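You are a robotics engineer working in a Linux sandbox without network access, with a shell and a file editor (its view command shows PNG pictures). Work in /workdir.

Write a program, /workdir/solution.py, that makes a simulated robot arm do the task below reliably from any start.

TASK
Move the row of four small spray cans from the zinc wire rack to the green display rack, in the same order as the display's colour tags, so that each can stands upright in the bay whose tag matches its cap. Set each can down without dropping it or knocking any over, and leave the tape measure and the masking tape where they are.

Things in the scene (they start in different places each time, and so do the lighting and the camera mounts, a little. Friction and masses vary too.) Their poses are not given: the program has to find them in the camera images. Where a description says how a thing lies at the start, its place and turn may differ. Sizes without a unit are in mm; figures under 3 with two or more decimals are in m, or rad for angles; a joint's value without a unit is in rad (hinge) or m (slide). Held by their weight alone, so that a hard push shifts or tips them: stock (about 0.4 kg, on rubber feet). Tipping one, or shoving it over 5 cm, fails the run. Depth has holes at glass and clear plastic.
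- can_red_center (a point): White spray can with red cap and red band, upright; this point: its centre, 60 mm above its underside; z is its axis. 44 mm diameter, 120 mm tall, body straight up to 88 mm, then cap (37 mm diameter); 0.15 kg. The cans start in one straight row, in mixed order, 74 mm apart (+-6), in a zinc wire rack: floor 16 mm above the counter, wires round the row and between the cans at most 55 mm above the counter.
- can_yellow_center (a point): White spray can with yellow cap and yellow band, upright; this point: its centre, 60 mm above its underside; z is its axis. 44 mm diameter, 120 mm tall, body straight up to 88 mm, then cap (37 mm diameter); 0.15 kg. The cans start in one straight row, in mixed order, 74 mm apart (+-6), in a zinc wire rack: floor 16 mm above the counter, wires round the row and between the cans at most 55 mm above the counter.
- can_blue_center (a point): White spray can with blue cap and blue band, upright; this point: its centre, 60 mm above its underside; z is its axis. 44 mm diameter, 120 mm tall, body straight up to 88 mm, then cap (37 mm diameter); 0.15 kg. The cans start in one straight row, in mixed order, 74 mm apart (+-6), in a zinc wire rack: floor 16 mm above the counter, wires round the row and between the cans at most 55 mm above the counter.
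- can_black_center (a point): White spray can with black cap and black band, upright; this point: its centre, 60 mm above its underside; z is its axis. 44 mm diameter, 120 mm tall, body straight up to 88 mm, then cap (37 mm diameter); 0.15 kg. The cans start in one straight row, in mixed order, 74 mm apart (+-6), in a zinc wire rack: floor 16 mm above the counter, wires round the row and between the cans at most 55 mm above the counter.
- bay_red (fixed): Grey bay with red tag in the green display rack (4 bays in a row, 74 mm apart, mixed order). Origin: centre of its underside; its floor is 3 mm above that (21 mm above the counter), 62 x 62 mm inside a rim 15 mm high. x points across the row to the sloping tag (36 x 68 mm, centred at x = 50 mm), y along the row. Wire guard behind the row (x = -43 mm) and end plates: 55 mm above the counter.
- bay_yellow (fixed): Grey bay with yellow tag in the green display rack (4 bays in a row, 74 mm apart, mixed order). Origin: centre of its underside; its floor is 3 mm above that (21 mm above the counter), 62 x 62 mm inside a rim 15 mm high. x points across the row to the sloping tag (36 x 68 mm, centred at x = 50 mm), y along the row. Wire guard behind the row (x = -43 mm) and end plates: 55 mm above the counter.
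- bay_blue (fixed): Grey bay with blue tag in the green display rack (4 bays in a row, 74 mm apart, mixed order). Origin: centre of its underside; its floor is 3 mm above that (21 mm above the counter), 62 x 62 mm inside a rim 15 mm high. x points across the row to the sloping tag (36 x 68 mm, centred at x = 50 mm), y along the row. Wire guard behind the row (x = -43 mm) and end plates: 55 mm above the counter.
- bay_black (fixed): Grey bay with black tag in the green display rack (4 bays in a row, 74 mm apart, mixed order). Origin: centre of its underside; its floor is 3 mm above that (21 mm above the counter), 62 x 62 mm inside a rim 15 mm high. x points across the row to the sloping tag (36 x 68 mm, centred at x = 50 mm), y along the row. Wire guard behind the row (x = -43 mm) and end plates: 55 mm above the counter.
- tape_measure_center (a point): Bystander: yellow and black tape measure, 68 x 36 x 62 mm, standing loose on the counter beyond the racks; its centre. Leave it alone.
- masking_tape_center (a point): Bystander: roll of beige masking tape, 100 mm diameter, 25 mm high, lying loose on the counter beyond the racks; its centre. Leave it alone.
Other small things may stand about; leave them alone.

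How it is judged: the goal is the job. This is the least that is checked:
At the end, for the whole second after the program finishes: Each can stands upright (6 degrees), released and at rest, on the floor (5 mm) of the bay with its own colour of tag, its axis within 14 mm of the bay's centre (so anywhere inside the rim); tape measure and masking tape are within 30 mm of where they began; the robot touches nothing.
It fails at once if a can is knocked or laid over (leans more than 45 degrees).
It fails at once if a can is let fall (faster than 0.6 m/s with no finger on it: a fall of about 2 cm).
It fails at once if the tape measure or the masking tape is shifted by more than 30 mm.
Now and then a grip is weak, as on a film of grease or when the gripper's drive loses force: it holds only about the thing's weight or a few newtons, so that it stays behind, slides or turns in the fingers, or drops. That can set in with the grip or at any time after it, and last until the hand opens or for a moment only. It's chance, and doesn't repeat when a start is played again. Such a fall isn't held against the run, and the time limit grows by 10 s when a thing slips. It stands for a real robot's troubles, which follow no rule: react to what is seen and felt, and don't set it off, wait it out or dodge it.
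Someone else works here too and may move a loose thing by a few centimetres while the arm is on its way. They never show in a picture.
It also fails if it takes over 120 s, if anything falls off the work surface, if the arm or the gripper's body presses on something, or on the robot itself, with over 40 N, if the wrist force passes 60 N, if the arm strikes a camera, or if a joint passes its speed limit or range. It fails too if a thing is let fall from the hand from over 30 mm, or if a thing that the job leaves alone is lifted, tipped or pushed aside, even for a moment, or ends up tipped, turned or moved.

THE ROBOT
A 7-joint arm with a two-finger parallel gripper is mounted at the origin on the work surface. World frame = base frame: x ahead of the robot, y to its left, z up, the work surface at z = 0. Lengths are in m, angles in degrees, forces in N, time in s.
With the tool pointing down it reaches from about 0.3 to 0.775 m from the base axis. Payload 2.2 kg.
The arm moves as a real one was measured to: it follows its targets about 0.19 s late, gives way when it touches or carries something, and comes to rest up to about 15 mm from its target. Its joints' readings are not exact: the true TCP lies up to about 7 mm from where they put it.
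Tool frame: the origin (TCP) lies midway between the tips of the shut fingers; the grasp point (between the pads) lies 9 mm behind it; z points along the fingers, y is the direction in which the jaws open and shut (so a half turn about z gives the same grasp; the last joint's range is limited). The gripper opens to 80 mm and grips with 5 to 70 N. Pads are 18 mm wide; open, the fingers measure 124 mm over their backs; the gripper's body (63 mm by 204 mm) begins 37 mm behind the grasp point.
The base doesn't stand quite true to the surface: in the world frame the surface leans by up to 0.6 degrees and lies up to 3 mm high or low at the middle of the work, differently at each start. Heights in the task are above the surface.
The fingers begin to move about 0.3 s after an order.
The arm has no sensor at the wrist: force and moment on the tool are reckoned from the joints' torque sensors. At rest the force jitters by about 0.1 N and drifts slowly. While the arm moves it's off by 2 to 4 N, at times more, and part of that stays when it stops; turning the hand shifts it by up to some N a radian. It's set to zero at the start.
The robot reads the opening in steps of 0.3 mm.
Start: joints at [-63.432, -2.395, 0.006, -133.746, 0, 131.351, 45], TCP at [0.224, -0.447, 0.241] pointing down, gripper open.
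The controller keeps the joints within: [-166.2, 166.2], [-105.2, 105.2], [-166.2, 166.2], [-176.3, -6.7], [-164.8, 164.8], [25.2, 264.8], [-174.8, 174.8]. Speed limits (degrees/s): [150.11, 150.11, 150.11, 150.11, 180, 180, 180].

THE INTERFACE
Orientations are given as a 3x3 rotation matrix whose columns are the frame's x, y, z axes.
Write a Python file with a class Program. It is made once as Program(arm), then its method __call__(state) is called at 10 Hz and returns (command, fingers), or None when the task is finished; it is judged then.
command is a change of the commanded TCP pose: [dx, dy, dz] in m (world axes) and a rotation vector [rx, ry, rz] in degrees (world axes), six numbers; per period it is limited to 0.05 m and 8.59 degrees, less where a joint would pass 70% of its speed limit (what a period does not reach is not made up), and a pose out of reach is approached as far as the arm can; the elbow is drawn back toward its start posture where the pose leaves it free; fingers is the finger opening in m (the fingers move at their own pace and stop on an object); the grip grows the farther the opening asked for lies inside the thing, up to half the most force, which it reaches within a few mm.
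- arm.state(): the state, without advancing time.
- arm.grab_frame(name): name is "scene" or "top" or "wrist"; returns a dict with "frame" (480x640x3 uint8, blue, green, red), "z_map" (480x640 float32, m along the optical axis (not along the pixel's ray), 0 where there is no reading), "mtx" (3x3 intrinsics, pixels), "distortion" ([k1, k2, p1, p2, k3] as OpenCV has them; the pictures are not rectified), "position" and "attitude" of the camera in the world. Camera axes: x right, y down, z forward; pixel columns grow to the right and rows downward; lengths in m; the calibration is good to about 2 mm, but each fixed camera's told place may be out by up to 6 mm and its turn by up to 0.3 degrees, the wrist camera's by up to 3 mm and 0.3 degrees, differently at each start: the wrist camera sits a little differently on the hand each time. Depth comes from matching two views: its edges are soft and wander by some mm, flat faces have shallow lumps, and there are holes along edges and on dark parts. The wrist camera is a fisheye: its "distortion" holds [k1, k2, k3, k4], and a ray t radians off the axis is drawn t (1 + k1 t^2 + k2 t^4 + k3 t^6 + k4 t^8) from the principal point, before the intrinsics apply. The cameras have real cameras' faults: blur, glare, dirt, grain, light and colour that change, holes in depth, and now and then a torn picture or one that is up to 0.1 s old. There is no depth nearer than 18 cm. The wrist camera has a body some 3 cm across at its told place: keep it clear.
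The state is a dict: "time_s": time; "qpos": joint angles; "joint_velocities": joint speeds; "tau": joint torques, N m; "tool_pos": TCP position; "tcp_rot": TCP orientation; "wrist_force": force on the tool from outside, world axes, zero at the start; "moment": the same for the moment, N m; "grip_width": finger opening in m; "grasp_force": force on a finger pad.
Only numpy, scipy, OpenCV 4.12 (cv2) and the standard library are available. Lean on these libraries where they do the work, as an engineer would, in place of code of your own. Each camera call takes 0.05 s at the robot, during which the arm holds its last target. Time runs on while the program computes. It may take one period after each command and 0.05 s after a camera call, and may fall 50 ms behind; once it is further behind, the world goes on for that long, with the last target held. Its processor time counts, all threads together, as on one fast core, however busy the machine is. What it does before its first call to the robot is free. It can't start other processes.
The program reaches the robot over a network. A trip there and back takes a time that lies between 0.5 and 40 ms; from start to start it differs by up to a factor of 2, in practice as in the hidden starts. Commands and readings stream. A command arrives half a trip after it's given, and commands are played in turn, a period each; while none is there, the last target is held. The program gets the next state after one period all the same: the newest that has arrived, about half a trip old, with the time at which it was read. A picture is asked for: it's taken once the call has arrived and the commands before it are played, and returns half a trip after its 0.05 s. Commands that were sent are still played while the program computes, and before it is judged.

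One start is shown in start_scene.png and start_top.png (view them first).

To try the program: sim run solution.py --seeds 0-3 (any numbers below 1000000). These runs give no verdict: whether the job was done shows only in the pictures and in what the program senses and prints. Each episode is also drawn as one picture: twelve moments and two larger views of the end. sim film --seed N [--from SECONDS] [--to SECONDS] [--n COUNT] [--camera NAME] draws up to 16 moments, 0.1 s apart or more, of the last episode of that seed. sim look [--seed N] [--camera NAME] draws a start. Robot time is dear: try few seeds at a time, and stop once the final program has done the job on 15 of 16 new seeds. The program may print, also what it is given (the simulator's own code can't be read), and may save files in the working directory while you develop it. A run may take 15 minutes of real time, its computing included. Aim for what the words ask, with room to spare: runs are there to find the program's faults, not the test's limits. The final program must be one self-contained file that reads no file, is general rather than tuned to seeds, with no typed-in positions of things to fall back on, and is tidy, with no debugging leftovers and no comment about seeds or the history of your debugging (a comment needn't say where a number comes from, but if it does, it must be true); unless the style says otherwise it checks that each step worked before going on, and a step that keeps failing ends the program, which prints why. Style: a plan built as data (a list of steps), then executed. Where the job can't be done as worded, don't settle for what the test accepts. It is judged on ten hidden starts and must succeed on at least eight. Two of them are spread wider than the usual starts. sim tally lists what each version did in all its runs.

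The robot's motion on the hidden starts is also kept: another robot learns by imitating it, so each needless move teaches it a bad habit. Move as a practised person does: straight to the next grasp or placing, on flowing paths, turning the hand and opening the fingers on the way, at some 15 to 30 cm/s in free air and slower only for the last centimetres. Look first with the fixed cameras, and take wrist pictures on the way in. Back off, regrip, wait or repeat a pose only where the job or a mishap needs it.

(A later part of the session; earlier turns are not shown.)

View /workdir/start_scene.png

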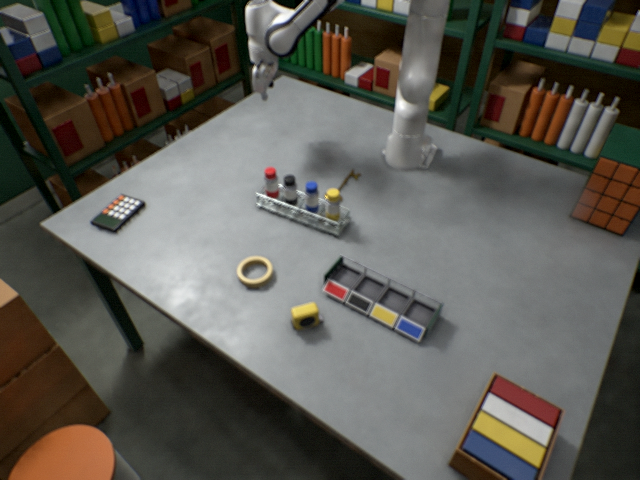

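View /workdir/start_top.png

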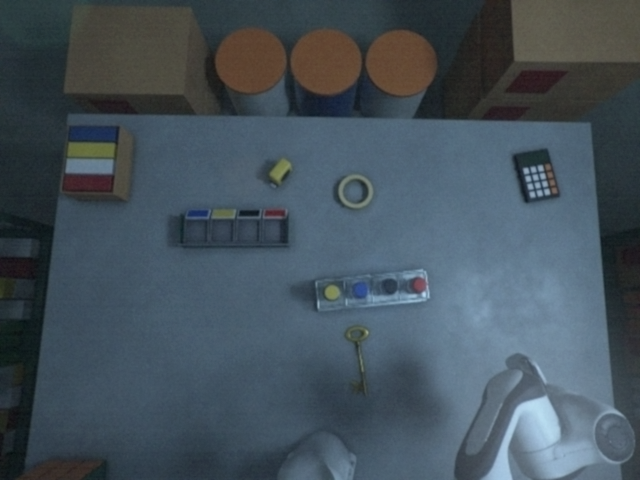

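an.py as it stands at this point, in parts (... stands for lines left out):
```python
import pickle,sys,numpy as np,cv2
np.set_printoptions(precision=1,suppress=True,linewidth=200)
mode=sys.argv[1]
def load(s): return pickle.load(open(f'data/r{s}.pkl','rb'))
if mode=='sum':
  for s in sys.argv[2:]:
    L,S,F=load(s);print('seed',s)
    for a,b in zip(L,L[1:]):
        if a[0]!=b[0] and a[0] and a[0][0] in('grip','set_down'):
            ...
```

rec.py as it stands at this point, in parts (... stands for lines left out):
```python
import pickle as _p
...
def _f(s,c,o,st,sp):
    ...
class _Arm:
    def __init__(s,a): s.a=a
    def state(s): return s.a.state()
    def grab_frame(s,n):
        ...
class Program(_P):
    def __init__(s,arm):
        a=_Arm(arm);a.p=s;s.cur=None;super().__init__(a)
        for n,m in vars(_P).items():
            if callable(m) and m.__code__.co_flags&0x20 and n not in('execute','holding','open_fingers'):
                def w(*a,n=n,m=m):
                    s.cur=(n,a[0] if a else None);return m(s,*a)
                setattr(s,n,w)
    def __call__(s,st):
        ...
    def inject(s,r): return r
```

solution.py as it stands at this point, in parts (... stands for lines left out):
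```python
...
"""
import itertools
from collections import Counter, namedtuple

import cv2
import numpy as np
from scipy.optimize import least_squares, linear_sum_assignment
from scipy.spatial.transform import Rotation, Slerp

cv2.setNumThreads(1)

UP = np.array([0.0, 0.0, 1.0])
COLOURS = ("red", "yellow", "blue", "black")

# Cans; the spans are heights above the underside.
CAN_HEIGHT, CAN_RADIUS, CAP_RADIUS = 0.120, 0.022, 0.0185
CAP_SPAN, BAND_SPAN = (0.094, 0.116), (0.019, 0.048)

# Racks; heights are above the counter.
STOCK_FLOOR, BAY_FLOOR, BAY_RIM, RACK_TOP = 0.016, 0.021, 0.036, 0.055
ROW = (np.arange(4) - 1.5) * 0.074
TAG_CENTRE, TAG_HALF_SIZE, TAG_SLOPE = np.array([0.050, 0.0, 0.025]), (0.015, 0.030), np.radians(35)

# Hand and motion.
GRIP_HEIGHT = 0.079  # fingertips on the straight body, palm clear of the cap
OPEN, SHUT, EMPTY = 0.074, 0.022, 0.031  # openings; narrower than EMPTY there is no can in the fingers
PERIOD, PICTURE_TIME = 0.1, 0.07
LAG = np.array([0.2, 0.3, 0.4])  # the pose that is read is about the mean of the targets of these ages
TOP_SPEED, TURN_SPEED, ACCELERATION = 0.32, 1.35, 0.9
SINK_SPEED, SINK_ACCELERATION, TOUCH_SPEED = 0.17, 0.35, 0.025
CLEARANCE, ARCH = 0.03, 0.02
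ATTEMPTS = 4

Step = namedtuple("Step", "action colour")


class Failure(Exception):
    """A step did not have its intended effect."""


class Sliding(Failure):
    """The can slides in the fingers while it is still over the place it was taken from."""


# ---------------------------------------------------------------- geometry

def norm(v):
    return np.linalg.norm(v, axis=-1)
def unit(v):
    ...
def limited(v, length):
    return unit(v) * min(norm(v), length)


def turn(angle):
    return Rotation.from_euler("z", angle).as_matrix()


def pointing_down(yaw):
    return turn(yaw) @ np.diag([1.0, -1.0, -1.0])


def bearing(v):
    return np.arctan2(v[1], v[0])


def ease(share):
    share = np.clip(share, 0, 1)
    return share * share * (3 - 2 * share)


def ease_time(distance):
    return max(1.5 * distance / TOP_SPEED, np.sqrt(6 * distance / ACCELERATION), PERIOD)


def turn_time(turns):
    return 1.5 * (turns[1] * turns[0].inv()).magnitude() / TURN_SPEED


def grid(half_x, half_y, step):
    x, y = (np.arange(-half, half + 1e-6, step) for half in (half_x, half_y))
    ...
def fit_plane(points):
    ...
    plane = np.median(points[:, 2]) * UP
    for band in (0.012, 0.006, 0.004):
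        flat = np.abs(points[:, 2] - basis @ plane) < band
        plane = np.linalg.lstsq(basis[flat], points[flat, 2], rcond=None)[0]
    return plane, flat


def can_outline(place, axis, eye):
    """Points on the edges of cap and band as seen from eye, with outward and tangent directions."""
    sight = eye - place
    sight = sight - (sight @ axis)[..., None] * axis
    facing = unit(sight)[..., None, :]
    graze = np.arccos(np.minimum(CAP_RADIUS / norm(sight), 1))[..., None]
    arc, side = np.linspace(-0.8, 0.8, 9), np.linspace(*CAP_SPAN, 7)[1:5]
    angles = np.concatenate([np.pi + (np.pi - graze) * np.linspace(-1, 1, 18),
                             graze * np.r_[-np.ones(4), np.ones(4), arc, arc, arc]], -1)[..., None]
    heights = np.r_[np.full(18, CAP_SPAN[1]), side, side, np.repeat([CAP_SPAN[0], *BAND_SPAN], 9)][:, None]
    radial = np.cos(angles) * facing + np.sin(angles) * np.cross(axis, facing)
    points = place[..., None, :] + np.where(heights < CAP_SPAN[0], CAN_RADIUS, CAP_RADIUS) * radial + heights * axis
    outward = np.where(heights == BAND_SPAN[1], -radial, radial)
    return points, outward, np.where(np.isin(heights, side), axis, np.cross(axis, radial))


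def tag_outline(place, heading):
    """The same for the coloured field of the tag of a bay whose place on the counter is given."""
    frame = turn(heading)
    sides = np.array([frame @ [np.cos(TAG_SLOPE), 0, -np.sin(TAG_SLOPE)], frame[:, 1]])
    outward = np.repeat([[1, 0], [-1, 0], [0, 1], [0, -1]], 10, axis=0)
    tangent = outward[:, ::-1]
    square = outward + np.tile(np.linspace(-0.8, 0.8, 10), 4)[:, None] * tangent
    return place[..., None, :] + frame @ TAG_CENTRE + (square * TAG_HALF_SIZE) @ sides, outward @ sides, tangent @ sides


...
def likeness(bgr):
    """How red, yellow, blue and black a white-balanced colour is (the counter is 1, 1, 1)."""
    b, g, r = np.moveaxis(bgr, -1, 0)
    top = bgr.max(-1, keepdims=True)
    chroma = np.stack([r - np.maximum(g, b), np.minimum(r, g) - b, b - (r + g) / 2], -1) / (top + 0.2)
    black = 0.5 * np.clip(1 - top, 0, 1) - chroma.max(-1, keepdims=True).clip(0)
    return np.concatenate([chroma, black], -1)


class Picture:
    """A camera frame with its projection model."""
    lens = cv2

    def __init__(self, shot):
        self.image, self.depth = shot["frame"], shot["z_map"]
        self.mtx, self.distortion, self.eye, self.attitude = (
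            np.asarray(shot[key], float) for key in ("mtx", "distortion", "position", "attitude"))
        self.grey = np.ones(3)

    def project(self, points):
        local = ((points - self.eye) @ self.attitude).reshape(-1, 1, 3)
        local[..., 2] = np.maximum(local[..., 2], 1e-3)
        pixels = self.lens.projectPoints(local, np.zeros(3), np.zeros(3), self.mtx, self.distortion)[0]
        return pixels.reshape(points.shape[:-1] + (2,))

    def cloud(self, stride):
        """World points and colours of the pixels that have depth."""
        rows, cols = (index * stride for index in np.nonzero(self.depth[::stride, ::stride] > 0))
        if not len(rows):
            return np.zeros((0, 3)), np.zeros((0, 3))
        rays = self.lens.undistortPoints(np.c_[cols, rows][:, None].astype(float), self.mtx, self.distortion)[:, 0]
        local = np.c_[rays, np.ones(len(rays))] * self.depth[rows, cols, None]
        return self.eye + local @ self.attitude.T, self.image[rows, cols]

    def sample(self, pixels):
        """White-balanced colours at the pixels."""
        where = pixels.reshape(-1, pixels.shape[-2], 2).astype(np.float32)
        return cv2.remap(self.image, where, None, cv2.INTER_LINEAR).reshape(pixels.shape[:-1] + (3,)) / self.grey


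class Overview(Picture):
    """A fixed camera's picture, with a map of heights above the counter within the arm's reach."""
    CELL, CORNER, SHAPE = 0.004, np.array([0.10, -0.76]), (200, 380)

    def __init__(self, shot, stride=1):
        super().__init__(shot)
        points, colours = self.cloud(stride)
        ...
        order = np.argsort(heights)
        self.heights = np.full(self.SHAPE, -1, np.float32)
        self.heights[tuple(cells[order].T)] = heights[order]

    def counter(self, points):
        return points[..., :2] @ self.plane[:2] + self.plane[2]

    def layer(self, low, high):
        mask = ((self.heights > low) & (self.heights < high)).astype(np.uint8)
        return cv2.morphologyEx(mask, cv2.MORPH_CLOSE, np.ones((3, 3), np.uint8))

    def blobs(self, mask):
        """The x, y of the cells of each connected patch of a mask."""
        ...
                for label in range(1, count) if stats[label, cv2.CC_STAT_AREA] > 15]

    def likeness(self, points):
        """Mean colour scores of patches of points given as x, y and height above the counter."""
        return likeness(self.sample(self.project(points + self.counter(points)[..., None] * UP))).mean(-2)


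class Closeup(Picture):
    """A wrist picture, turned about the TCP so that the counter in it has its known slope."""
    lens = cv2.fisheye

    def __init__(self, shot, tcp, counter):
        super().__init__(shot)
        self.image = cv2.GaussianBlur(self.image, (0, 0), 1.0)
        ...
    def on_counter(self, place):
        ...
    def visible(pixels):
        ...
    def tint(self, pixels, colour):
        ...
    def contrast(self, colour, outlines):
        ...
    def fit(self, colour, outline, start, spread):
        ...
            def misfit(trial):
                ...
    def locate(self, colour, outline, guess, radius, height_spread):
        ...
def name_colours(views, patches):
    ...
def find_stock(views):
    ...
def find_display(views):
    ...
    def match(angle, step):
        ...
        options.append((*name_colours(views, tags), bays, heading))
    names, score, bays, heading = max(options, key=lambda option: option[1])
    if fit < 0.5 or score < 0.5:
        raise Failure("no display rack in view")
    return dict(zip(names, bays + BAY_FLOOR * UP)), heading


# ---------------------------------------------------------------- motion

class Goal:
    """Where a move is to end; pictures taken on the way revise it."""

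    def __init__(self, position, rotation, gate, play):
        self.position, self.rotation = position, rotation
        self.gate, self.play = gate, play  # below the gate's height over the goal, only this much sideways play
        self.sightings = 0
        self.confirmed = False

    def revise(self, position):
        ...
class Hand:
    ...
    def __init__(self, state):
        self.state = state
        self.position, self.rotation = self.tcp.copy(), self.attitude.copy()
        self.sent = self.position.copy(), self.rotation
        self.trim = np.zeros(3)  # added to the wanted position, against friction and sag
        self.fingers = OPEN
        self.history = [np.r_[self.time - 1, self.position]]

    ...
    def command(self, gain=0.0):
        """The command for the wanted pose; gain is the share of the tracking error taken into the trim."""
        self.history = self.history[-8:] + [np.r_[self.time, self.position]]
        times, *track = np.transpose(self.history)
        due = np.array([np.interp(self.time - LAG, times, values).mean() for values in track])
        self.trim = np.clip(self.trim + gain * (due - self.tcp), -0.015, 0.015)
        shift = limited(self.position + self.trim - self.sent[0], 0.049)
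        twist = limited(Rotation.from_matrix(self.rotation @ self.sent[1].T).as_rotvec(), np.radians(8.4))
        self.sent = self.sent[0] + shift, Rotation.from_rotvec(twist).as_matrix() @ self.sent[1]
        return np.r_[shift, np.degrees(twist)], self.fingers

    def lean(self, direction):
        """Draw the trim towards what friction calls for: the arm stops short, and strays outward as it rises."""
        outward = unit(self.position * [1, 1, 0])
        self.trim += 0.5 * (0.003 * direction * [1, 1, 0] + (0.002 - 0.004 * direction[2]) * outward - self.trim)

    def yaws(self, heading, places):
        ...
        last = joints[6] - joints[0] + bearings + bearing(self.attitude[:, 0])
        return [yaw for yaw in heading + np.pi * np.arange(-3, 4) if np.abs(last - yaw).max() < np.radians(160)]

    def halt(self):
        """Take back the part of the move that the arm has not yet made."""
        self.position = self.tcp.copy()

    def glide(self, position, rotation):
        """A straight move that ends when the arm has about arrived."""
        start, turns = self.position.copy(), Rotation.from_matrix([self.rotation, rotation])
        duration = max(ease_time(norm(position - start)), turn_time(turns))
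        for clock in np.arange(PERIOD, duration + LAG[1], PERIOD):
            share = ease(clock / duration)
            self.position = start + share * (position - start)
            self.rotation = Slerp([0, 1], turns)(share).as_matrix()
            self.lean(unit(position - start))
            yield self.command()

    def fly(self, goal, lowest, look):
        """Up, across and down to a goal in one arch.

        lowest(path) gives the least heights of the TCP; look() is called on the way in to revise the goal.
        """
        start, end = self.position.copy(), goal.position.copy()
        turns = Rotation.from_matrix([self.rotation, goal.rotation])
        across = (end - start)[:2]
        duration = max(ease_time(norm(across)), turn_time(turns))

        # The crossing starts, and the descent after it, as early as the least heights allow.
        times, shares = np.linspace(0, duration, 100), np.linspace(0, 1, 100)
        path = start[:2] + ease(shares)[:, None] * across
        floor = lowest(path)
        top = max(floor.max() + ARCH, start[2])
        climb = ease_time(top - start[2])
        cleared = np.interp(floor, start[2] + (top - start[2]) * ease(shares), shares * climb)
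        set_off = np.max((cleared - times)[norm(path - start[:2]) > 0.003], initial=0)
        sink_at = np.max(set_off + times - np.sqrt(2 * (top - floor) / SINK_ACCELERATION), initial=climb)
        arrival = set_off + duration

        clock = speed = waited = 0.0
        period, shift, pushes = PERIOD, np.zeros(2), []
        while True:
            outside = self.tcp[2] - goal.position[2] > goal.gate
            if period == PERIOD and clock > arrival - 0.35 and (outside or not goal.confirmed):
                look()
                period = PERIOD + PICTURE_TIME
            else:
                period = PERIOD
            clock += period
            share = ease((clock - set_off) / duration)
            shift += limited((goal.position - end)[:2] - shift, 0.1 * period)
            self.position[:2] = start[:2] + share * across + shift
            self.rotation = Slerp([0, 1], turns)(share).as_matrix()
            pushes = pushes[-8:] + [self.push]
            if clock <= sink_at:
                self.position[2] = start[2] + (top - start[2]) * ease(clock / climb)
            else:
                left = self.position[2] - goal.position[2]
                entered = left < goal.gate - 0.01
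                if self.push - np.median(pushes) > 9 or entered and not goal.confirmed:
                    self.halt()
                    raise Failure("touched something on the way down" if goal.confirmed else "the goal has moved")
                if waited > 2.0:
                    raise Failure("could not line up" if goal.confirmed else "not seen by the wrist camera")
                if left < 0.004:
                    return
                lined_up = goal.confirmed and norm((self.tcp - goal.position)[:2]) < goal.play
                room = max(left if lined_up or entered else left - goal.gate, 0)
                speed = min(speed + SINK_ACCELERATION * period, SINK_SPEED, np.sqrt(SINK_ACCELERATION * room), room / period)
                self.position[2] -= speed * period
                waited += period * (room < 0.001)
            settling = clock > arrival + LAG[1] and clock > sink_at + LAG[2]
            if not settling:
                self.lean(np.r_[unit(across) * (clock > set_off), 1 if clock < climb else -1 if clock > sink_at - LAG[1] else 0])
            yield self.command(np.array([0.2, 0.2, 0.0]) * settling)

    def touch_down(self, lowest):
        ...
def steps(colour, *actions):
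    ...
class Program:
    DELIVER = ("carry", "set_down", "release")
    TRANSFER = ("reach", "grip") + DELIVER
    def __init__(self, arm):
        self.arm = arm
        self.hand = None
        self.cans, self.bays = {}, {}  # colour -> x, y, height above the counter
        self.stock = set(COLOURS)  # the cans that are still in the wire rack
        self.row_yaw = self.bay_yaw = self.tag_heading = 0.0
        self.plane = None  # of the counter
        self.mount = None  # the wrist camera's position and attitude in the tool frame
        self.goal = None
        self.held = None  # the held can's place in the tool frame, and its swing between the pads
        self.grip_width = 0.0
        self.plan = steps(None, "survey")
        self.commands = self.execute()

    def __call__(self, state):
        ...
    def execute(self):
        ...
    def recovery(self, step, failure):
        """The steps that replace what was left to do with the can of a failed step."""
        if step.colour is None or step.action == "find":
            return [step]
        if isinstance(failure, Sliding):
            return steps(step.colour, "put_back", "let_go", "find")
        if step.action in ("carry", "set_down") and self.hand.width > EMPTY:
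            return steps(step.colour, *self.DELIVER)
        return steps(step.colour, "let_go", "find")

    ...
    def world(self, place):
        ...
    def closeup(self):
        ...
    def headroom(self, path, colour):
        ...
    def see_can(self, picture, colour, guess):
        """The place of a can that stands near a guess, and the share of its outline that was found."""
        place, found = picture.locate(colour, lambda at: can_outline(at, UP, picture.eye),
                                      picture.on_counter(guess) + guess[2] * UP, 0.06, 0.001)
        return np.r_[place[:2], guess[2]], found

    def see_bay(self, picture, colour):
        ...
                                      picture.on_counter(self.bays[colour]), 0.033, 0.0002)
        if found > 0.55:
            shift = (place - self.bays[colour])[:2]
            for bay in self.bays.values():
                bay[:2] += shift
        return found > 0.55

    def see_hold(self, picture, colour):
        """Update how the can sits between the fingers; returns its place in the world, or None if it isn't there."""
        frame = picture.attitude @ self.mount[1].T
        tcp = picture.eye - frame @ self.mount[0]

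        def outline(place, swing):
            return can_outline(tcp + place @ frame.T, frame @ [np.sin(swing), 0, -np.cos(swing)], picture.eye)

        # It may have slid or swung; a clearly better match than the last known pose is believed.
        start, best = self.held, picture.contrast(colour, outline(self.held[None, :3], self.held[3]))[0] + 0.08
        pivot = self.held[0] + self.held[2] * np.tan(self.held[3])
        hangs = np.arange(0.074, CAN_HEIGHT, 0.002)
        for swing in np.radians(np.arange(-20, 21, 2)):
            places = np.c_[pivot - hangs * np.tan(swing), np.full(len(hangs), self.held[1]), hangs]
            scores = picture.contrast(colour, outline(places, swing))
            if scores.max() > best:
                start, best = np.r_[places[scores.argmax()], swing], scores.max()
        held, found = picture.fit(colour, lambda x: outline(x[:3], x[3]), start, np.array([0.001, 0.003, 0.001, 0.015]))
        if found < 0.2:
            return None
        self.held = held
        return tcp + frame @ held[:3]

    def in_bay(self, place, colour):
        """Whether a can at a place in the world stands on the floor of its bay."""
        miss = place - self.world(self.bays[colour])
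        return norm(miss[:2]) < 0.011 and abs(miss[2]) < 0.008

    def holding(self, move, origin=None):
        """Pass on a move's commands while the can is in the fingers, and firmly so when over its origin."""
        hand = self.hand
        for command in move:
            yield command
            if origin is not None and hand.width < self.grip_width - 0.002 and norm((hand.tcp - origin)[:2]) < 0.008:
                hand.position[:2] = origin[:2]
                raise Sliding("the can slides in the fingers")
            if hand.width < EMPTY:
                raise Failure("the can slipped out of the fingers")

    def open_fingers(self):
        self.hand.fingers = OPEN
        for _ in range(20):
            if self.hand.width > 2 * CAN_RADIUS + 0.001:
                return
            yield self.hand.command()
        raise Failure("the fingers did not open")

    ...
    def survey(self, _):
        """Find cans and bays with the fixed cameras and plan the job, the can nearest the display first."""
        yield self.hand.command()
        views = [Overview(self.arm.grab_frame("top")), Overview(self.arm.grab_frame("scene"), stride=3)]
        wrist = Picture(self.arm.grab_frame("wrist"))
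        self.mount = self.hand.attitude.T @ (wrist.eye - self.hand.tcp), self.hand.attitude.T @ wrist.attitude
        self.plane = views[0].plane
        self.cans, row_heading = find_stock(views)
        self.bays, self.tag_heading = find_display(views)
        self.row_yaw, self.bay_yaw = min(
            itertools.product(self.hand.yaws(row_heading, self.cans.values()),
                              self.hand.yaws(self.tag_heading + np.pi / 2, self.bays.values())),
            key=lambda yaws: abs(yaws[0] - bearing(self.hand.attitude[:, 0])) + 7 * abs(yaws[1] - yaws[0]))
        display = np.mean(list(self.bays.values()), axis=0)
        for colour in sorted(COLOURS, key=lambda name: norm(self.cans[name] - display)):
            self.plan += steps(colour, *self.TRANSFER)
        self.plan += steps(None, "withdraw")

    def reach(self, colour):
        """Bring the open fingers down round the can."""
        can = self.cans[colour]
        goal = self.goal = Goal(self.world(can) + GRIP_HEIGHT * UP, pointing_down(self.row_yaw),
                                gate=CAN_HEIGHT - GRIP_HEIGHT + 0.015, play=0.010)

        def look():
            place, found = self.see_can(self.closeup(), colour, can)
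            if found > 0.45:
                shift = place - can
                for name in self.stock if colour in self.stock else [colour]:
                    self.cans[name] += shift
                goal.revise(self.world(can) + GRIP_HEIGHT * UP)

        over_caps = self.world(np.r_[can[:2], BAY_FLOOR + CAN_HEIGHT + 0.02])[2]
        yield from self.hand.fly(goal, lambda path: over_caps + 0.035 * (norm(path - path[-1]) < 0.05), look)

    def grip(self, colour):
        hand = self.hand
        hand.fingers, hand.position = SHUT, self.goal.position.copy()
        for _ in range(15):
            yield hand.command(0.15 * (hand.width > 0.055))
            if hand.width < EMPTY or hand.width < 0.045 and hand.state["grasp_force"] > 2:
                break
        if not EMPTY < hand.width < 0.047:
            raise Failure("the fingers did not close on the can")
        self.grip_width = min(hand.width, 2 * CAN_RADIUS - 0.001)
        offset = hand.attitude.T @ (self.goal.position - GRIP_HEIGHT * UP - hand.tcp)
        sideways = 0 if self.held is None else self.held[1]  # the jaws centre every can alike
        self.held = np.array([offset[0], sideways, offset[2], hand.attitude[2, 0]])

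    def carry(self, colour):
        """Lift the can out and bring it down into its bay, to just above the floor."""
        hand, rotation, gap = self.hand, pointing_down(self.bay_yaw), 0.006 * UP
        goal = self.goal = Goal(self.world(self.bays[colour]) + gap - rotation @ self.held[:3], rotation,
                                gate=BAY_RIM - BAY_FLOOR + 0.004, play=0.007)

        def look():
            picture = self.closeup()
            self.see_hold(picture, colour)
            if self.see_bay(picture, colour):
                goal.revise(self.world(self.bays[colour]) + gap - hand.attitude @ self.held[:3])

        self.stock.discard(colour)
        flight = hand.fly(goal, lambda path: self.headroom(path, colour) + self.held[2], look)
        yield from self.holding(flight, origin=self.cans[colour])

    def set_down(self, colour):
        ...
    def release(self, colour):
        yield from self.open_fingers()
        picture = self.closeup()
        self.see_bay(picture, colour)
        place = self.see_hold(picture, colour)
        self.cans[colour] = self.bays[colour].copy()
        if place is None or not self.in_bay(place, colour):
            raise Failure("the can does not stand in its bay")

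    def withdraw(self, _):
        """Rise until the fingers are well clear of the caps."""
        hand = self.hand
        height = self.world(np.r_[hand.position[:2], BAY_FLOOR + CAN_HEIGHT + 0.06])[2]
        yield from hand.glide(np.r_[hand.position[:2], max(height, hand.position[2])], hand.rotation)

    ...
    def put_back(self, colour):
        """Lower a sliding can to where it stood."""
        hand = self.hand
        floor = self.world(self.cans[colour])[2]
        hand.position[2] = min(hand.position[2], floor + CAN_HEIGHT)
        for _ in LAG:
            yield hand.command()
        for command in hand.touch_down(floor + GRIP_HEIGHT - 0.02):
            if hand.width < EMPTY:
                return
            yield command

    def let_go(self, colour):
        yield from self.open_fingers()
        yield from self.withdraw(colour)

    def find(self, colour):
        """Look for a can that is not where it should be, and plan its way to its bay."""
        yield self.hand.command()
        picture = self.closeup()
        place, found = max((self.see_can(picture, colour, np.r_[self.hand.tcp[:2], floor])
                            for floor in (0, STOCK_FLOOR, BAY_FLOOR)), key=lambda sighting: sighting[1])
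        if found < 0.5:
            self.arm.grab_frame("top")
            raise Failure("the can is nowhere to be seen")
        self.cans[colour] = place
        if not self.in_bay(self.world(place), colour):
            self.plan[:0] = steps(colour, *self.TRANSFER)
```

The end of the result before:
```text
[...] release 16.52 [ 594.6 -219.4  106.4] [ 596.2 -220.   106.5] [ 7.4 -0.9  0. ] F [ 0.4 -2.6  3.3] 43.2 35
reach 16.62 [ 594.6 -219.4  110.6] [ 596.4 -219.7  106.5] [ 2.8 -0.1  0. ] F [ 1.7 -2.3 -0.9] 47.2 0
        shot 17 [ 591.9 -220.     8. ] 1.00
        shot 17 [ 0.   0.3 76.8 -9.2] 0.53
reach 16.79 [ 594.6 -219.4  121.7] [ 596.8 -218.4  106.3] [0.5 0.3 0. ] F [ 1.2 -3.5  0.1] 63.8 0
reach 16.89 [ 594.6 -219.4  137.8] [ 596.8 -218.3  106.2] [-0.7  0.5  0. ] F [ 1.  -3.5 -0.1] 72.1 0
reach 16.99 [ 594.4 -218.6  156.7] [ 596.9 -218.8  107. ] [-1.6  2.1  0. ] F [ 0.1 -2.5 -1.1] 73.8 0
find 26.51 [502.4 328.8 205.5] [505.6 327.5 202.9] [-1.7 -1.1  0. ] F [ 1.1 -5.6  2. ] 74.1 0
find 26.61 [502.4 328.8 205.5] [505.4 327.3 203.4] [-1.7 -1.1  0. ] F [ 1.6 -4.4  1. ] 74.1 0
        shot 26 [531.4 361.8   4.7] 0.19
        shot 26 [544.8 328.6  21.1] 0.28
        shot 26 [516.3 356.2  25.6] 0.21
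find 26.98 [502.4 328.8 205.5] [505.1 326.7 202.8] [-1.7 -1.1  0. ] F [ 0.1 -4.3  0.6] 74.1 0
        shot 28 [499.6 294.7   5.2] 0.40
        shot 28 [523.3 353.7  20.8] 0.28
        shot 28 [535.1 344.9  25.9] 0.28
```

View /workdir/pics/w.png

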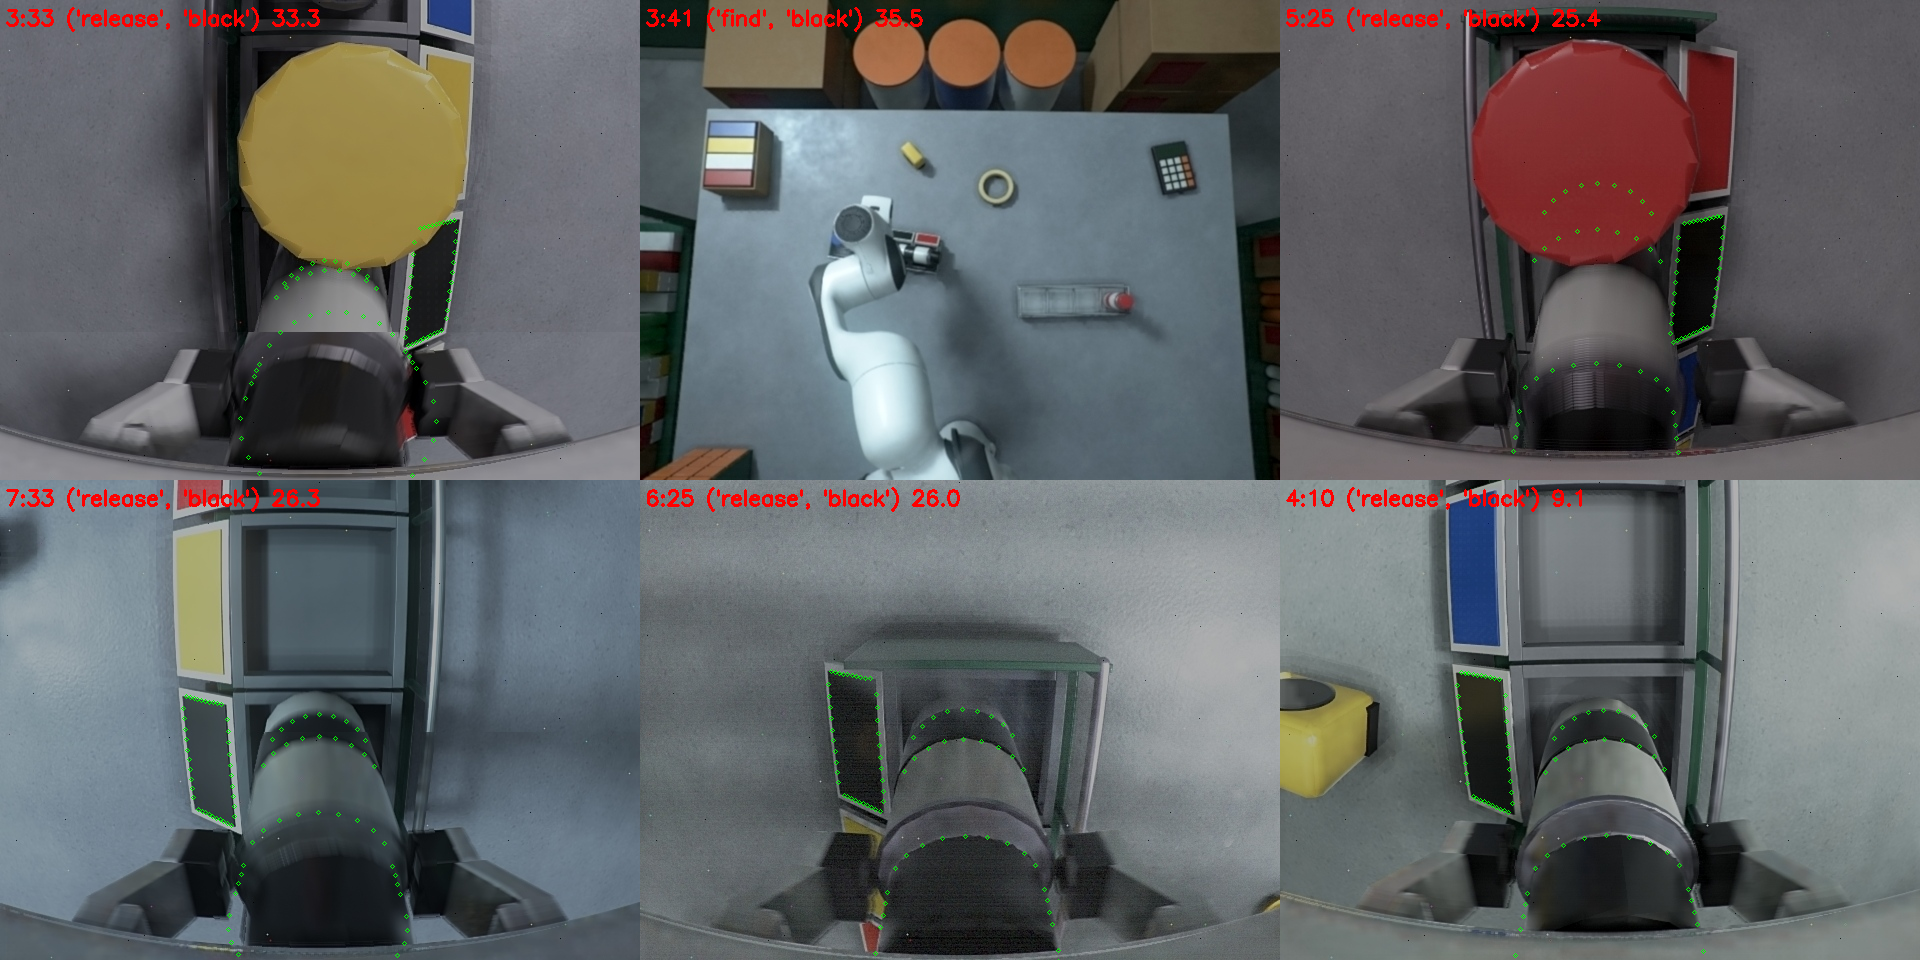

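```bash
cd /workdir; python3 - <<'E'
s=open('solution.py').read()
def rep(a,b,n=1):
    global s
    assert s.count(a)>=1,a
    assert n==0 or s.count(a)==n,(a,s.count(a))
    s=s.replace(a,b)
def between(a,b,new):
    global s
    i=s.index(a);j=s.index(b,i) if b else len(s)
    s=s[:i]+new+s[j:]
rep("Rotation, Slerp","Rotation")
rep("CAP_SPAN, BAND_SPAN = (0.094, 0.116), (0.019, 0.048)","CAP_SPAN, BAND_SPAN, SHOULDER = (0.094, 0.116), (0.019, 0.048), 0.087")
rep("# Cans; the spans are heights above the underside.","# Cans; spans and shoulder are heights above the underside.")
rep("GRIP_HEIGHT = 0.079  # fingertips on the straight body, palm clear of the cap",
"BODY_GRIP = 0.079  # fingertips on the straight body, palm clear of the cap\nCAP_GRIP = 0.104  # for a can on the counter: keeps the palm above the cans in the racks")
between("def pointing_down","def bearing",'''def tool_frame(angles):
    """The tool pointing down, turned by a yaw and leaning by a pitch about the jaws' axis."""
    return Rotation.from_euler("ZYX", [*angles, np.pi]).as_matrix()


''')
between("def turn_time","def grid",'''def turn_time(angles):
    return 1.5 * norm(angles) / TURN_SPEED


''')
between("def can_outline","def tag_outline",'''def can_outline(colour, place, axis, eye):
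    """Points on the edges of cap and band as seen from eye, with outward and tangent directions."""
    sight = eye - place
    sight = sight - (sight @ axis)[..., None] * axis
    facing = unit(sight)[..., None, :]
    graze = np.arccos(CAP_RADIUS / np.maximum(norm(sight), CAP_RADIUS))[..., None]
    rings = [CAP_SPAN[0], *BAND_SPAN] + [SHOULDER] * (colour == "black")  # the metal shoulder looks dark too
    side = np.linspace(*CAP_SPAN, 7)[1:5]
    near = np.r_[-np.ones(4), np.ones(4), np.tile(np.linspace(-0.8, 0.8, 9), len(rings))]
    angles = np.concatenate([np.pi + (np.pi - graze) * np.linspace(-1, 1, 18), graze * near], -1)[..., None]
    heights = np.r_[np.full(18, CAP_SPAN[1]), side, side, np.repeat(rings, 9)][:, None]
    radial = np.cos(angles) * facing + np.sin(angles) * np.cross(axis, facing)
    points = place[..., None, :] + np.where(heights < CAP_SPAN[0], CAN_RADIUS, CAP_RADIUS) * radial + heights * axis
    outward = np.where(heights == BAND_SPAN[1], -radial, radial)
    return points, outward, np.where(np.isin(heights, side), axis, np.cross(axis, radial))


def hand_outline(camera):
    """Points in the tool frame on the open fingers, the palm, the wrist and the camera."""
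    finger, wrist = grid(0.01, 0.01, 0.01), grid(0.14, 0.14, 0.02)
    parts = [finger + [0, y, z] for y in (-0.047, 0.047) for z in (0, -0.02)]
    parts += [grid(0.032, 0.104, 0.016) - behind * UP for behind in (0.046, 0.08, 0.11)]
    parts += [wrist[norm(wrist) < 0.141] - 0.21 * UP, camera + grid(0.016, 0.016, 0.016) + 0.016 * UP]
    return np.vstack(parts)


''')
# Overview
rep('"""A fixed camera\'s picture, with a map','"""A picture with a map')
rep('''    def layer(self, low, high):''','''    def lookup(self, layer, points):
        """The values of a map under some points."""
        cells = np.rint((points[..., :2] - self.CORNER) / self.CELL).astype(int).clip(0, np.array(self.SHAPE) - 1)
        return layer[cells[..., 0], cells[..., 1]]

    def layer(self, low, high):''')
rep('''class Closeup(Picture):''','''class WristOverview(Overview):
    lens = cv2.fisheye


class Closeup(Picture):''')
rep('''# ---------------------------------------------------------------- motion
''','''def find_stray(view, colour, others, at_start):
    """A dropped can's place (x, y, height above the counter) and axis, or None if it isn't in view."""
    heights, known = (cv2.dilate(seen.heights, np.ones((3, 3))) for seen in (view, at_start))
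    spot, sightings = grid(0.004, 0.004, 0.004), []
    for blob in view.blobs(view.layer(0.105, 0.165)):
        top = np.r_[blob.mean(0), np.median(view.lookup(heights, blob))]
        if 0.02 < np.ptp(blob, axis=0).max() < 0.065 and norm((others - top)[:, :2]).min() > 0.035:
            floor = min((0, STOCK_FLOOR, BAY_FLOOR), key=lambda level: abs(level + CAN_HEIGHT - top[2]))
            sightings.append((view.likeness(top + spot)[COLOURS.index(colour)], np.r_[top[:2], floor], UP))
    for low in (0.030, 0.045):  # lying on the counter, or on a rack
        for blob in view.blobs(cv2.morphologyEx(view.layer(low, 0.11), cv2.MORPH_OPEN, np.ones((5, 5)))):
            middle = blob.mean(0)
            axes = np.linalg.svd(blob - middle, full_matrices=False)[2]
            along, across = axes @ (blob - middle).T
            if not (0.07 < np.ptp(along) < 0.14 and np.ptp(across) < 0.06) or np.median(view.lookup(known, blob)) // 0.05 == 1:
                continue
            ridge = (np.abs(across) < 0.006) & (np.abs(along) < 0.04)
            slope, level = np.polyfit(along[ridge], view.lookup(heights, blob[ridge]).clip(low), 1)
            for end, sign in ((along.min(), 1), (along.max(), -1)):
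                place = np.r_[middle + end * axes[0], level + end * slope - CAN_RADIUS]
                axis = sign * unit(np.r_[axes[0], slope])
                marks = place + CAN_RADIUS * UP + np.outer([0.009, 0.034, 0.068, 0.105], axis)  # white, band, white, cap
                scores = view.likeness(marks[:, None] + spot)[:, COLOURS.index(colour)]
                sightings.append((scores @ [-0.5, 0.5, -0.5, 0.5], place, axis))
    score, *can = max(sightings, key=lambda sighting: sighting[0], default=(0,))
    return can if score > 0.05 else None


# ---------------------------------------------------------------- motion
''')
rep('''            if not (0.07 < np.ptp(along) < 0.14 and np.ptp(across) < 0.06) or np.median(view.lookup(known, blob)) // 0.05 == 1:
''','''            bystander = 0.05 < np.median(view.lookup(known, blob)) < 0.08
            if bystander or not 0.07 < np.ptp(along) < 0.14 or np.ptp(across) > 0.06:
''')
# motion: yaw and pitch
rep("def __init__(self, position, rotation, gate, play):\n        self.position, self.rotation = position, rotation","def __init__(self, position, yaw, gate, play):\n        self.position, self.angles = position, np.array([yaw, 0.0])")
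rep('''        self.position, self.rotation = self.tcp.copy(), self.attitude.copy()
        self.sent = self.position.copy(), self.rotation
''','''        self.position, self.angles = self.tcp.copy(), np.array([bearing(self.attitude[:, 0]), 0.0])
        self.sent = self.tcp.copy(), self.attitude.copy()
        self.last_joint = np.radians(state["qpos"][6]) - bearing(self.tcp) + self.angles[0]  # at no bearing and no yaw
''')
rep("Rotation.from_matrix(self.rotation @ self.sent[1].T)","Rotation.from_matrix(tool_frame(self.angles) @ self.sent[1].T)")
between("        outward = unit(self.position","    def halt",'''        outward = unit(self.position * [1, 1, 0]) * (0.002 * (self.fingers == SHUT) - 0.004 * direction[2])
        self.trim += 0.5 * (0.003 * direction * [1, 1, 0] + outward - self.trim)

    def yaws(self, heading, places, limit):
        """The yaws along a heading, either way round, that keep the last joint within a limit at all the places."""
        last = self.last_joint + np.array([bearing(place) for place in places])
        return [yaw for yaw in heading + np.pi * np.arange(-3, 4) if np.abs(last - yaw).max() < limit]

''')
between("    def glide(","    def fly(",'''    def glide(self, position, angles, pace=1.0):
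        """A straight move; a slow one stops if the hand meets something."""
        start, first, push = self.position.copy(), self.angles, self.push
        duration = max(ease_time(norm(position - start)), turn_time(angles - first)) / pace
        for clock in np.arange(PERIOD, duration + PERIOD, PERIOD):
            share = ease(clock / duration)
            self.position, self.angles = start + share * (position - start), first + share * (angles - first)
            self.lean(unit(position - start))
            yield self.command()
            if pace < 1 and self.push - push > 10:
                self.halt()
                raise Failure("touched something on the way down")

    def settle(self):
        """Let the arm catch up with its target."""
        for _ in LAG:
            yield self.command()

''')
rep('''        start, end = self.position.copy(), goal.position.copy()
        turns = Rotation.from_matrix([self.rotation, goal.rotation])
''','''        start, end, first = self.position.copy(), goal.position.copy(), self.angles
''')
rep("turn_time(turns)","turn_time(goal.angles - first)")
rep("self.rotation = Slerp([0, 1], turns)(share).as_matrix()","self.angles = first + share * (goal.angles - first)")
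rep("floor.max() + ARCH,","floor.max() + min(ARCH, norm(across) / 5),")
rep("        self.goal = None\n","        self.at_start = None  # the top camera's first view\n        self.goal = None\n        self.righting = None  # the hand's poses for gripping a fallen can and for standing it up\n")
rep('''        if step.colour is None or step.action == "find":''','''        if step.colour is None:''')
rep("can_outline(at, UP, picture.eye)","can_outline(colour, at, UP, picture.eye)")
between("    def see_hold(","    def in_bay",'''    def see_hold(self, picture, colour, gripped=True):
        """Update how the can sits between the fingers; returns its place in the world, or None if it isn't there."""
        frame = picture.attitude @ self.mount[1].T
        tcp = picture.eye - frame @ self.mount[0]

        def outline(place, swing):
            return can_outline(colour, tcp + place @ frame.T, frame @ [np.sin(swing), 0, -np.cos(swing)], picture.eye)

        # A gripped can may have swung, or slid as far as the fingers' opening allows.
        start, best = self.held, picture.contrast(colour, outline(self.held[None, :3], self.held[3]))[0] + 0.1
        pivot = self.held[0] + self.held[2] * np.tan(self.held[3])
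        hangs = np.arange(*((0.075, SHOULDER) if self.hand.width > 0.0415 else (SHOULDER, CAN_HEIGHT)), 0.002)
        for swing in np.radians(np.arange(-20, 21, 2)) if gripped else ():
            places = np.c_[pivot - hangs * np.tan(swing), np.full(len(hangs), self.held[1]), hangs]
            scores = picture.contrast(colour, outline(places, swing))
            if scores.max() > best:
                start, best = np.r_[places[scores.argmax()], swing], scores.max()
        held, found = picture.fit(colour, lambda x: outline(x[:3], x[3]), start, np.array([0.001, 0.003, 0.0005, 0.015]))
        if found < 0.2:
            return None
        self.held = held
        return tcp + frame @ held[:3]

''')
rep("abs(miss[2]) < 0.008","-0.015 < miss[2] < 0.006")
rep('''            if origin is not None and hand.width < self.grip_width - 0.002 and norm((hand.tcp - origin)[:2]) < 0.008:
                hand.position[:2] = origin[:2]
                raise Sliding("the can slides in the fingers")''','''            weak = hand.width < self.grip_width - 0.002 or hand.state["grasp_force"] < WEAK_GRIP
            if weak and origin is not None and norm((hand.tcp - origin)[:2]) < 0.01:
                hand.position[:2] = origin[:2]
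                raise Sliding("the grip is giving way")''')
rep("The can slides in the fingers while it is still over the place it was taken from.","The grip gives way while the can is still over the place it was taken from.")
rep("PERIOD, PICTURE_TIME =","WEAK_GRIP = 15.0  # N; a sound grip reads 35\nPERIOD, PICTURE_TIME =")
rep('hand.state["grasp_force"] > 2:','hand.state["grasp_force"] > WEAK_GRIP:')
rep("        self.plane = views[0].plane\n","        self.at_start, self.plane = views[0], views[0].plane\n")
rep("self.cans.values()),","self.cans.values(), 2.8),");rep("np.pi / 2, self.bays.values())),","np.pi / 2, self.bays.values(), 2.8)),")
rep('''        goal = self.goal = Goal(self.world(can) + GRIP_HEIGHT * UP, pointing_down(self.row_yaw),
                                gate=CAN_HEIGHT - GRIP_HEIGHT + 0.015, play=0.010)''','''        grip = BODY_GRIP if can[2] > 0 else CAP_GRIP
        goal = self.goal = Goal(self.world(can) + grip * UP, self.row_yaw, gate=CAN_HEIGHT - grip + 0.015, play=0.010)''')
rep("self.world(can) + GRIP_HEIGHT * UP","self.world(can) + grip * UP")
rep("(self.goal.position - GRIP_HEIGHT * UP - hand.tcp)","(self.world(self.cans[colour]) - hand.tcp)")
rep('''        hand, rotation, gap = self.hand, pointing_down(self.bay_yaw), 0.006 * UP
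        goal = self.goal = Goal(self.world(self.bays[colour]) + gap - rotation @ self.held[:3], rotation,
                                gate''','''        hand, gap = self.hand, 0.006 * UP
        goal = self.goal = Goal(self.world(self.bays[colour]) + gap - tool_frame([self.bay_yaw, 0]) @ self.held[:3],
                                self.bay_yaw, gate''')
rep("        place = self.see_hold(picture, colour)\n        self.cans","        place = self.see_hold(picture, colour, gripped=False)\n        self.cans")
rep("max(height, hand.position[2])], hand.rotation)\n","max(height, hand.position[2])], hand.angles)\n        yield from hand.settle()\n")
rep("        for _ in LAG:\n            yield hand.command()\n","        yield from hand.settle()\n")
rep("floor + GRIP_HEIGHT - 0.02","floor + BODY_GRIP - 0.02")
between("    def find(self",None,'''    def find(self, colour):
        """Look for a can that is not where it should be, and plan its way to its bay."""
        yield from self.hand.glide(self.hand.position, self.hand.angles * [1, 0])
        picture, axis = self.closeup(), UP
        place, found = max((self.see_can(picture, colour, np.r_[self.hand.tcp[:2], floor]) for floor in (0, STOCK_FLOOR)),
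                           key=lambda sighting: sighting[1])
        if found < 0.55:
            view, place, axis = yield from self.search(colour)
            if axis is not UP:
                self.righting = self.plan_righting(view, place, axis)
                self.plan[:0] = steps(colour, "pick_up", "stand_up", "let_go", "find")
                return
        if place[2] > 0:
            in_display = min(norm((bay - place)[:2]) for bay in self.bays.values()) < 0.03
            place[2] = BAY_FLOOR if in_display else STOCK_FLOOR
        self.cans[colour] = place
        if not self.in_bay(self.world(place), colour):
            self.plan[:0] = steps(colour, *self.TRANSFER)

    def search(self, colour):
        """Look round from higher up; failing that, swing out of the top camera's way and ask it."""
        hand = self.hand
        others = np.array([place for name, place in self.cans.items() if name != colour])

        def look_from(place, camera, kind):
            yield from hand.glide(np.r_[limited(place[:2], 0.7), 0.26], np.array([self.row_yaw, 0]))
            yield from hand.settle()
            view = kind(self.arm.grab_frame(camera))
            return view, find_stray(view, colour, others, self.at_start)

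        view, can = yield from look_from(hand.position, "wrist", WristOverview)
        if can is None:
            aside = turn(-np.copysign(0.8, hand.position[1])) @ unit(hand.position * [1, 1, 0]) * 0.4
            view, can = yield from look_from(aside, "top", Overview)
        if can is not None and (not isinstance(view, WristOverview) or norm((can[0] - hand.tcp)[:2]) > 0.1):
            view, can = yield from look_from(can[0] + can[1] * CAN_HEIGHT / 2, "wrist", WristOverview)
        if can is None:
            raise Failure("the can is nowhere to be seen")
        return (view, *can)

    def plan_righting(self, view, place, axis):
        """Poses for taking a lying can by its cap with the hand leaning, and for standing it on bare counter."""
        seen = cv2.dilate(view.heights, np.ones((3, 3)))
        ground = cv2.dilate(np.where(seen > -1, view.heights, self.at_start.heights), np.ones((5, 5)))
        body, cap = hand_outline(self.mount[0]), place + CAP_GRIP * axis
        spots = np.r_[cap[:2], CAP_GRIP] + grid(0.2, 0.2, 0.02)
        spots = spots[view.lookup(ground, spots[:, None] + grid(0.045, 0.045, 0.015)).max(1) < 0.01]
        spots = spots[np.argsort(norm(spots - cap))]

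        def free_poses(grasps, angles):
            frame = tool_frame(angles)
            tcps = grasps + 0.009 * frame[:, 2]
            points = tcps[:, None] + body @ frame.T
            beside = norm((points - place - ((points - place) @ axis).clip(0, CAN_HEIGHT)[..., None] * axis)[..., :2])
            clear = np.all((points[..., 2] > view.lookup(ground, points)) | (beside < 0.035), axis=1)
            wrist = norm((tcps - 0.21 * frame[:, 2])[:, :2])
            return [(self.world(tcp), angles) for tcp in tcps[clear & (wrist > 0.28) & (wrist < 0.72)]]

        for lean in np.radians([45, 35, 25]):
            for yaw in sorted(self.hand.yaws(bearing(axis), [cap], 2.4), key=lambda yaw: abs(yaw - self.row_yaw)):
                side = np.sign(np.cos(yaw - bearing(axis)))
                takes = free_poses(cap[None], np.array([yaw, side * (lean - np.arcsin(axis[2]))]))
                stands = free_poses(spots, np.array([yaw, side * (lean - np.pi / 2)])) if takes else []
                if stands:
                    return takes[0], stands[0]
        raise Failure("the can lies where the hand cannot get at it")

    def pick_up(self, _):
        """Take a lying can by its cap."""
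        hand, (position, angles) = self.hand, self.righting[0]
        above = np.r_[position[:2], 0.26]
        yield from hand.glide(above, angles)
        yield from hand.glide(position, angles, pace=0.6)
        yield from self.close_fingers()
        yield from self.holding(hand.glide(above, angles))

    def stand_up(self, _):
        """Turn the can upright and stand it on the counter."""
        hand, (position, angles) = self.hand, self.righting[1]
        yield from self.holding(hand.glide(np.r_[position[:2], hand.position[2]], angles))
        yield from self.holding(hand.glide(position + 0.02 * UP, angles, pace=0.8))
        yield from self.holding(hand.touch_down(position[2] - 0.04))
''')
between("        hand.fingers, hand.position = SHUT","        offset = hand.attitude.T",'''        hand.position = self.goal.position.copy()
        yield from self.close_fingers()
''')
rep('''    def open_fingers(self):''','''    def close_fingers(self):
        hand = self.hand
        hand.fingers = SHUT
        for _ in range(15):
            yield hand.command(0.15 * (hand.width > 0.055))
            if hand.width < EMPTY or hand.width < 0.045 and hand.state["grasp_force"] > WEAK_GRIP:
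                break
        if not EMPTY < hand.width < 0.047:
            raise Failure("the fingers did not close on the can")
        self.grip_width = min(hand.width, 2 * CAN_RADIUS - 0.001)

    def open_fingers(self):''')
rep("picture, axis = self.closeup(), UP","picture = self.closeup()")
open('solution.py','w').write(s)
E
sed -i "s/'open_fingers')/'open_fingers','close_fingers','search')/" rec.py
cat > t3.py <<'E'
from solution import *
import pickle,sys
np.set_printoptions(precision=1,suppress=True,linewidth=200)
def dec(x):
    f=dict(x[3]);f['frame']=cv2.imdecode(f['frame'],1);z=cv2.imdecode(f['z_map'],-1).astype(np.float32)/1e4
    f['z_map']=z if z.shape[0]==480 else z.repeat(2,0).repeat(2,1);return f
if __name__=='__main__':
  rng=np.random.default_rng(0);rec=[]
  for s in sys.argv[1:]:
    L,S,F=pickle.load(open(f'data/r{s}.pkl','rb'));P=Program(None);P.hand=Hand(S[2][2]);w=Picture(dec(S[2]));h=P.hand
    P.mount=h.attitude.T@(w.eye-h.tcp),h.attitude.T@w.attitude;P.at_start=Overview(dec(S[0]));P.plane=P.at_start.plane
    cans,_=find_stock([P.at_start,Overview(dec(S[1]),3)]);last=None;print('seed',s)
    for k,x in enumerate(S):
        a,c=x[1];h.state=x[2]
        if a=='find':
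            print('  stray',x[0],find_stray((Overview if x[0]=='top' else WristOverview)(dec(x)),c,np.zeros((1,3)),P.at_start))
        if x[0]!='wrist' or k<3: continue
        p=Closeup(dec(x),h.tcp,P.plane)
        if a=='reach':
            P.held=np.array([0,-.001,.078,0])
            if c=='black': r,q=P.see_can(p,c,cans[c]);print('  can',k,r*1e3,round(q,2))
        if a=='carry':
            r=P.see_hold(p,c)
            if c=='black' or r is None or abs(P.held[0])>.003 or abs(P.held[2]-.078)>.003: print('  hold',k,c,r is not None,P.held*[1e3,1e3,1e3,57])
            t=P.held.copy();sw=rng.choice([-.2,-.1,.1,.2]);P.held=t+[-.078*np.tan(sw),0,0,sw];P.see_hold(p,c);rec.append((c=='black',abs(P.held[0]-t[0])<.003));P.held=t
  print(Counter(rec))
E
python3 t3.py 1 2 3 4 5 6 7 8
```

```text
seed 1
  can 9 [ 500.3 -257.5   16. ] 0.68
  can 10 [ 501.3 -255.4   16. ] 0.71
  can 11 [ 500.9 -255.4   16. ] 0.73
  hold 12 black True [ 0.3 -3.1 78.4 -0.3]
  hold 13 black True [ 0.6 -3.1 78.5 -0.5]
  hold 14 black True [-0.  -3.2 79.3 -0.3]
  hold 15 black True [ 28.7  -2.8  82.7 -18.9]
seed 2
  can 15 [524.3 247.6  16. ] 0.37
  can 16 [523.8 249.9  16. ] 0.63
  can 17 [523.9 249.9  16. ] 0.76
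  hold 18 black True [ 0.2  0.2 77.1 -0.9]
  hold 19 black True [ 0.1  0.  77.5 -1.1]
  hold 20 black True [-0.1  0.1 77.8 -1. ]
seed 3
  can 17 [ 405.9 -346.6   16. ] 0.52
  can 18 [ 405.  -348.9   16. ] 0.66
  can 19 [ 406.3 -346.7   16. ] 0.81
  hold 20 black True [-0.1 -0.8 83.2 -0.7]
  hold 21 black True [-0.8 -0.5 85.2 -0.7]
  hold 22 black True [-0.5 -0.6 85.3 -1.2]
  hold 23 black True [-0.2 -0.6 85.5 -1.4]
  hold 24 black True [-0.5 -0.5 85.5 -1.1]
  hold 25 black True [-0.7 -0.6 85.4 -1. ]
  hold 26 black True [-0.7 -0.4 85.6 -0.9]
  hold 28 black True [-0.8 -0.5 85.7 -0.9]
  hold 29 black True [-0.7 -0.5 85.7 -1.1]
  hold 30 black True [-0.6 -0.8 85.5 -1. ]
  hold 31 black True [-0.5 -0.5 85.6 -1.2]
  hold 32 black True [-0.5 -0.4 85.8 -1.2]
  stray wrist [array([0.5, 0.2, 0.1]), array([-0.1, -1. ,  0.2])]
  stray top None
  stray wrist None
  stray top [array([0.5, 0.1, 0.1]), array([0.3, 0.8, 0.5])]
  stray wrist None
  stray top [array([0.5, 0.1, 0. ]), array([0.1, 0.7, 0.7])]
  stray wrist None
  stray top None
seed 4
  can 3 [573.2 117.1  16. ] 0.52
  can 4 [575.2 118.2  16. ] 0.76
  can 5 [575.6 118.7  16. ] 0.66
  can 6 [575.2 119.1  16. ] 0.71
  hold 7 black True [ 0.4 -0.4 75.1 -0.6]
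  hold 8 black True [ 0.6 -0.6 75.5 -0.9]
  hold 9 black True [ 0.5 -0.5 75.7 -0.8]
seed 5
  can 18 [ 520.6 -224.6   16. ] 0.55
  can 19 [ 521.1 -229.7   16. ] 0.66
  can 20 [ 521.3 -226.2   16. ] 0.74
  hold 21 black True [ 1.1 -0.3 80.6 -0.4]
  hold 22 black True [-20.7  -0.   76.5  16.5]
  hold 23 black True [ 0.3  0.4 78.9  1.8]
  hold 24 black True [ 0.5  0.4 78.9  1.6]
  stray wrist [array([0.6, 0.2, 0. ]), array([0., 0., 1.])]
  stray top [array([0.5, 0.2, 0.1]), array([ 0.5,  0.9, -0.1])]
  stray wrist [array([0.5, 0.2, 0.1]), array([ 0.2,  0.8, -0.5])]
  stray top [array([0.5, 0.2, 0.1]), array([ 0.5,  0.8, -0.4])]
  stray wrist [array([0.5, 0.3, 0. ]), array([-0.2, -0.8,  0.6])]
  stray top [array([0.5, 0.2, 0.1]), array([ 0.5,  0.8, -0.4])]
  stray wrist [array([0.5, 0.3, 0. ]), array([-0.2, -1. ,  0.2])]
  stray top [array([0.5, 0.2, 0.1]), array([ 0.5,  0.8, -0.4])]
seed 6
  can 18 [496.9 261.7  16. ] 0.66
  can 19 [496.4 261.1  16. ] 0.79
  can 20 [496.4 261.9  16. ] 0.66
  hold 21 black True [-0.6 -0.3 78.1 -0.2]
  hold 22 black True [-0.7 -0.6 78.1 -0.2]
  hold 23 black True [-1.  -0.7 80.9 -0.8]
  hold 24 black True [-0.9 -0.6 81.2 -1. ]
seed 7
  can 21 [ 520.6 -216.7   16. ] 0.45
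  can 22 [ 521.9 -219.8   16. ] 0.48
  can 23 [ 523.8 -213.3   16. ] 0.74
  can 24 [ 523.6 -213.7   16. ] 0.76
  hold 25 black True [ 1.3 -2.5 78.4 -0.9]
  hold 26 black True [ 1.6 -2.7 78.3 -1.1]
  hold 27 black True [ 1.5 -2.7 78.3 -1.1]
  hold 29 black True [ 1.6 -2.6 78.5 -1.2]
  hold 30 black True [ 1.4 -2.7 78.5 -1.1]
  hold 31 black True [ 1.3 -2.3 78.5 -1. ]
  hold 32 black True [ 1.6 -2.7 78.8 -1.4]
seed 8
  stray wrist [array([0.5, 0.1, 0. ]), array([0., 0., 1.])]
  can 35 [462.7 342.7  16. ] 0.4
  can 36 [462.2 343.7  16. ] 0.76
  can 37 [463.1 344.9  16. ] 0.69
  stray wrist [array([0.5, 0.3, 0. ]), array([0., 0., 1.])]
  can 39 [462.2 343.4  16. ] 0.77
  can 40 [462.1 343.4  16. ] 0.74
  can 41 [462.1 343.4  16. ] 0.76
  can 42 [462.  343.7  16. ] 0.73
  can 43 [462.2 343.6  16. ] 0.81
  hold 44 black True [ 0.9 -1.9 77.7  0.4]
  hold 45 black True [-4.4 -2.  83.2  4.3]
  hold 46 black True [-3.8 -2.1 83.   4.1]
  hold 47 black True [-0.2 -2.  80.5  0.8]
  hold 48 black True [-2.4 -1.8 85.1  2.5]
  hold 49 black True [-2.2 -2.  85.2  2.1]
Counter({(False, np.True_): 75, (True, np.True_): 27, (True, np.False_): 16, (False, np.False_): 2})
```

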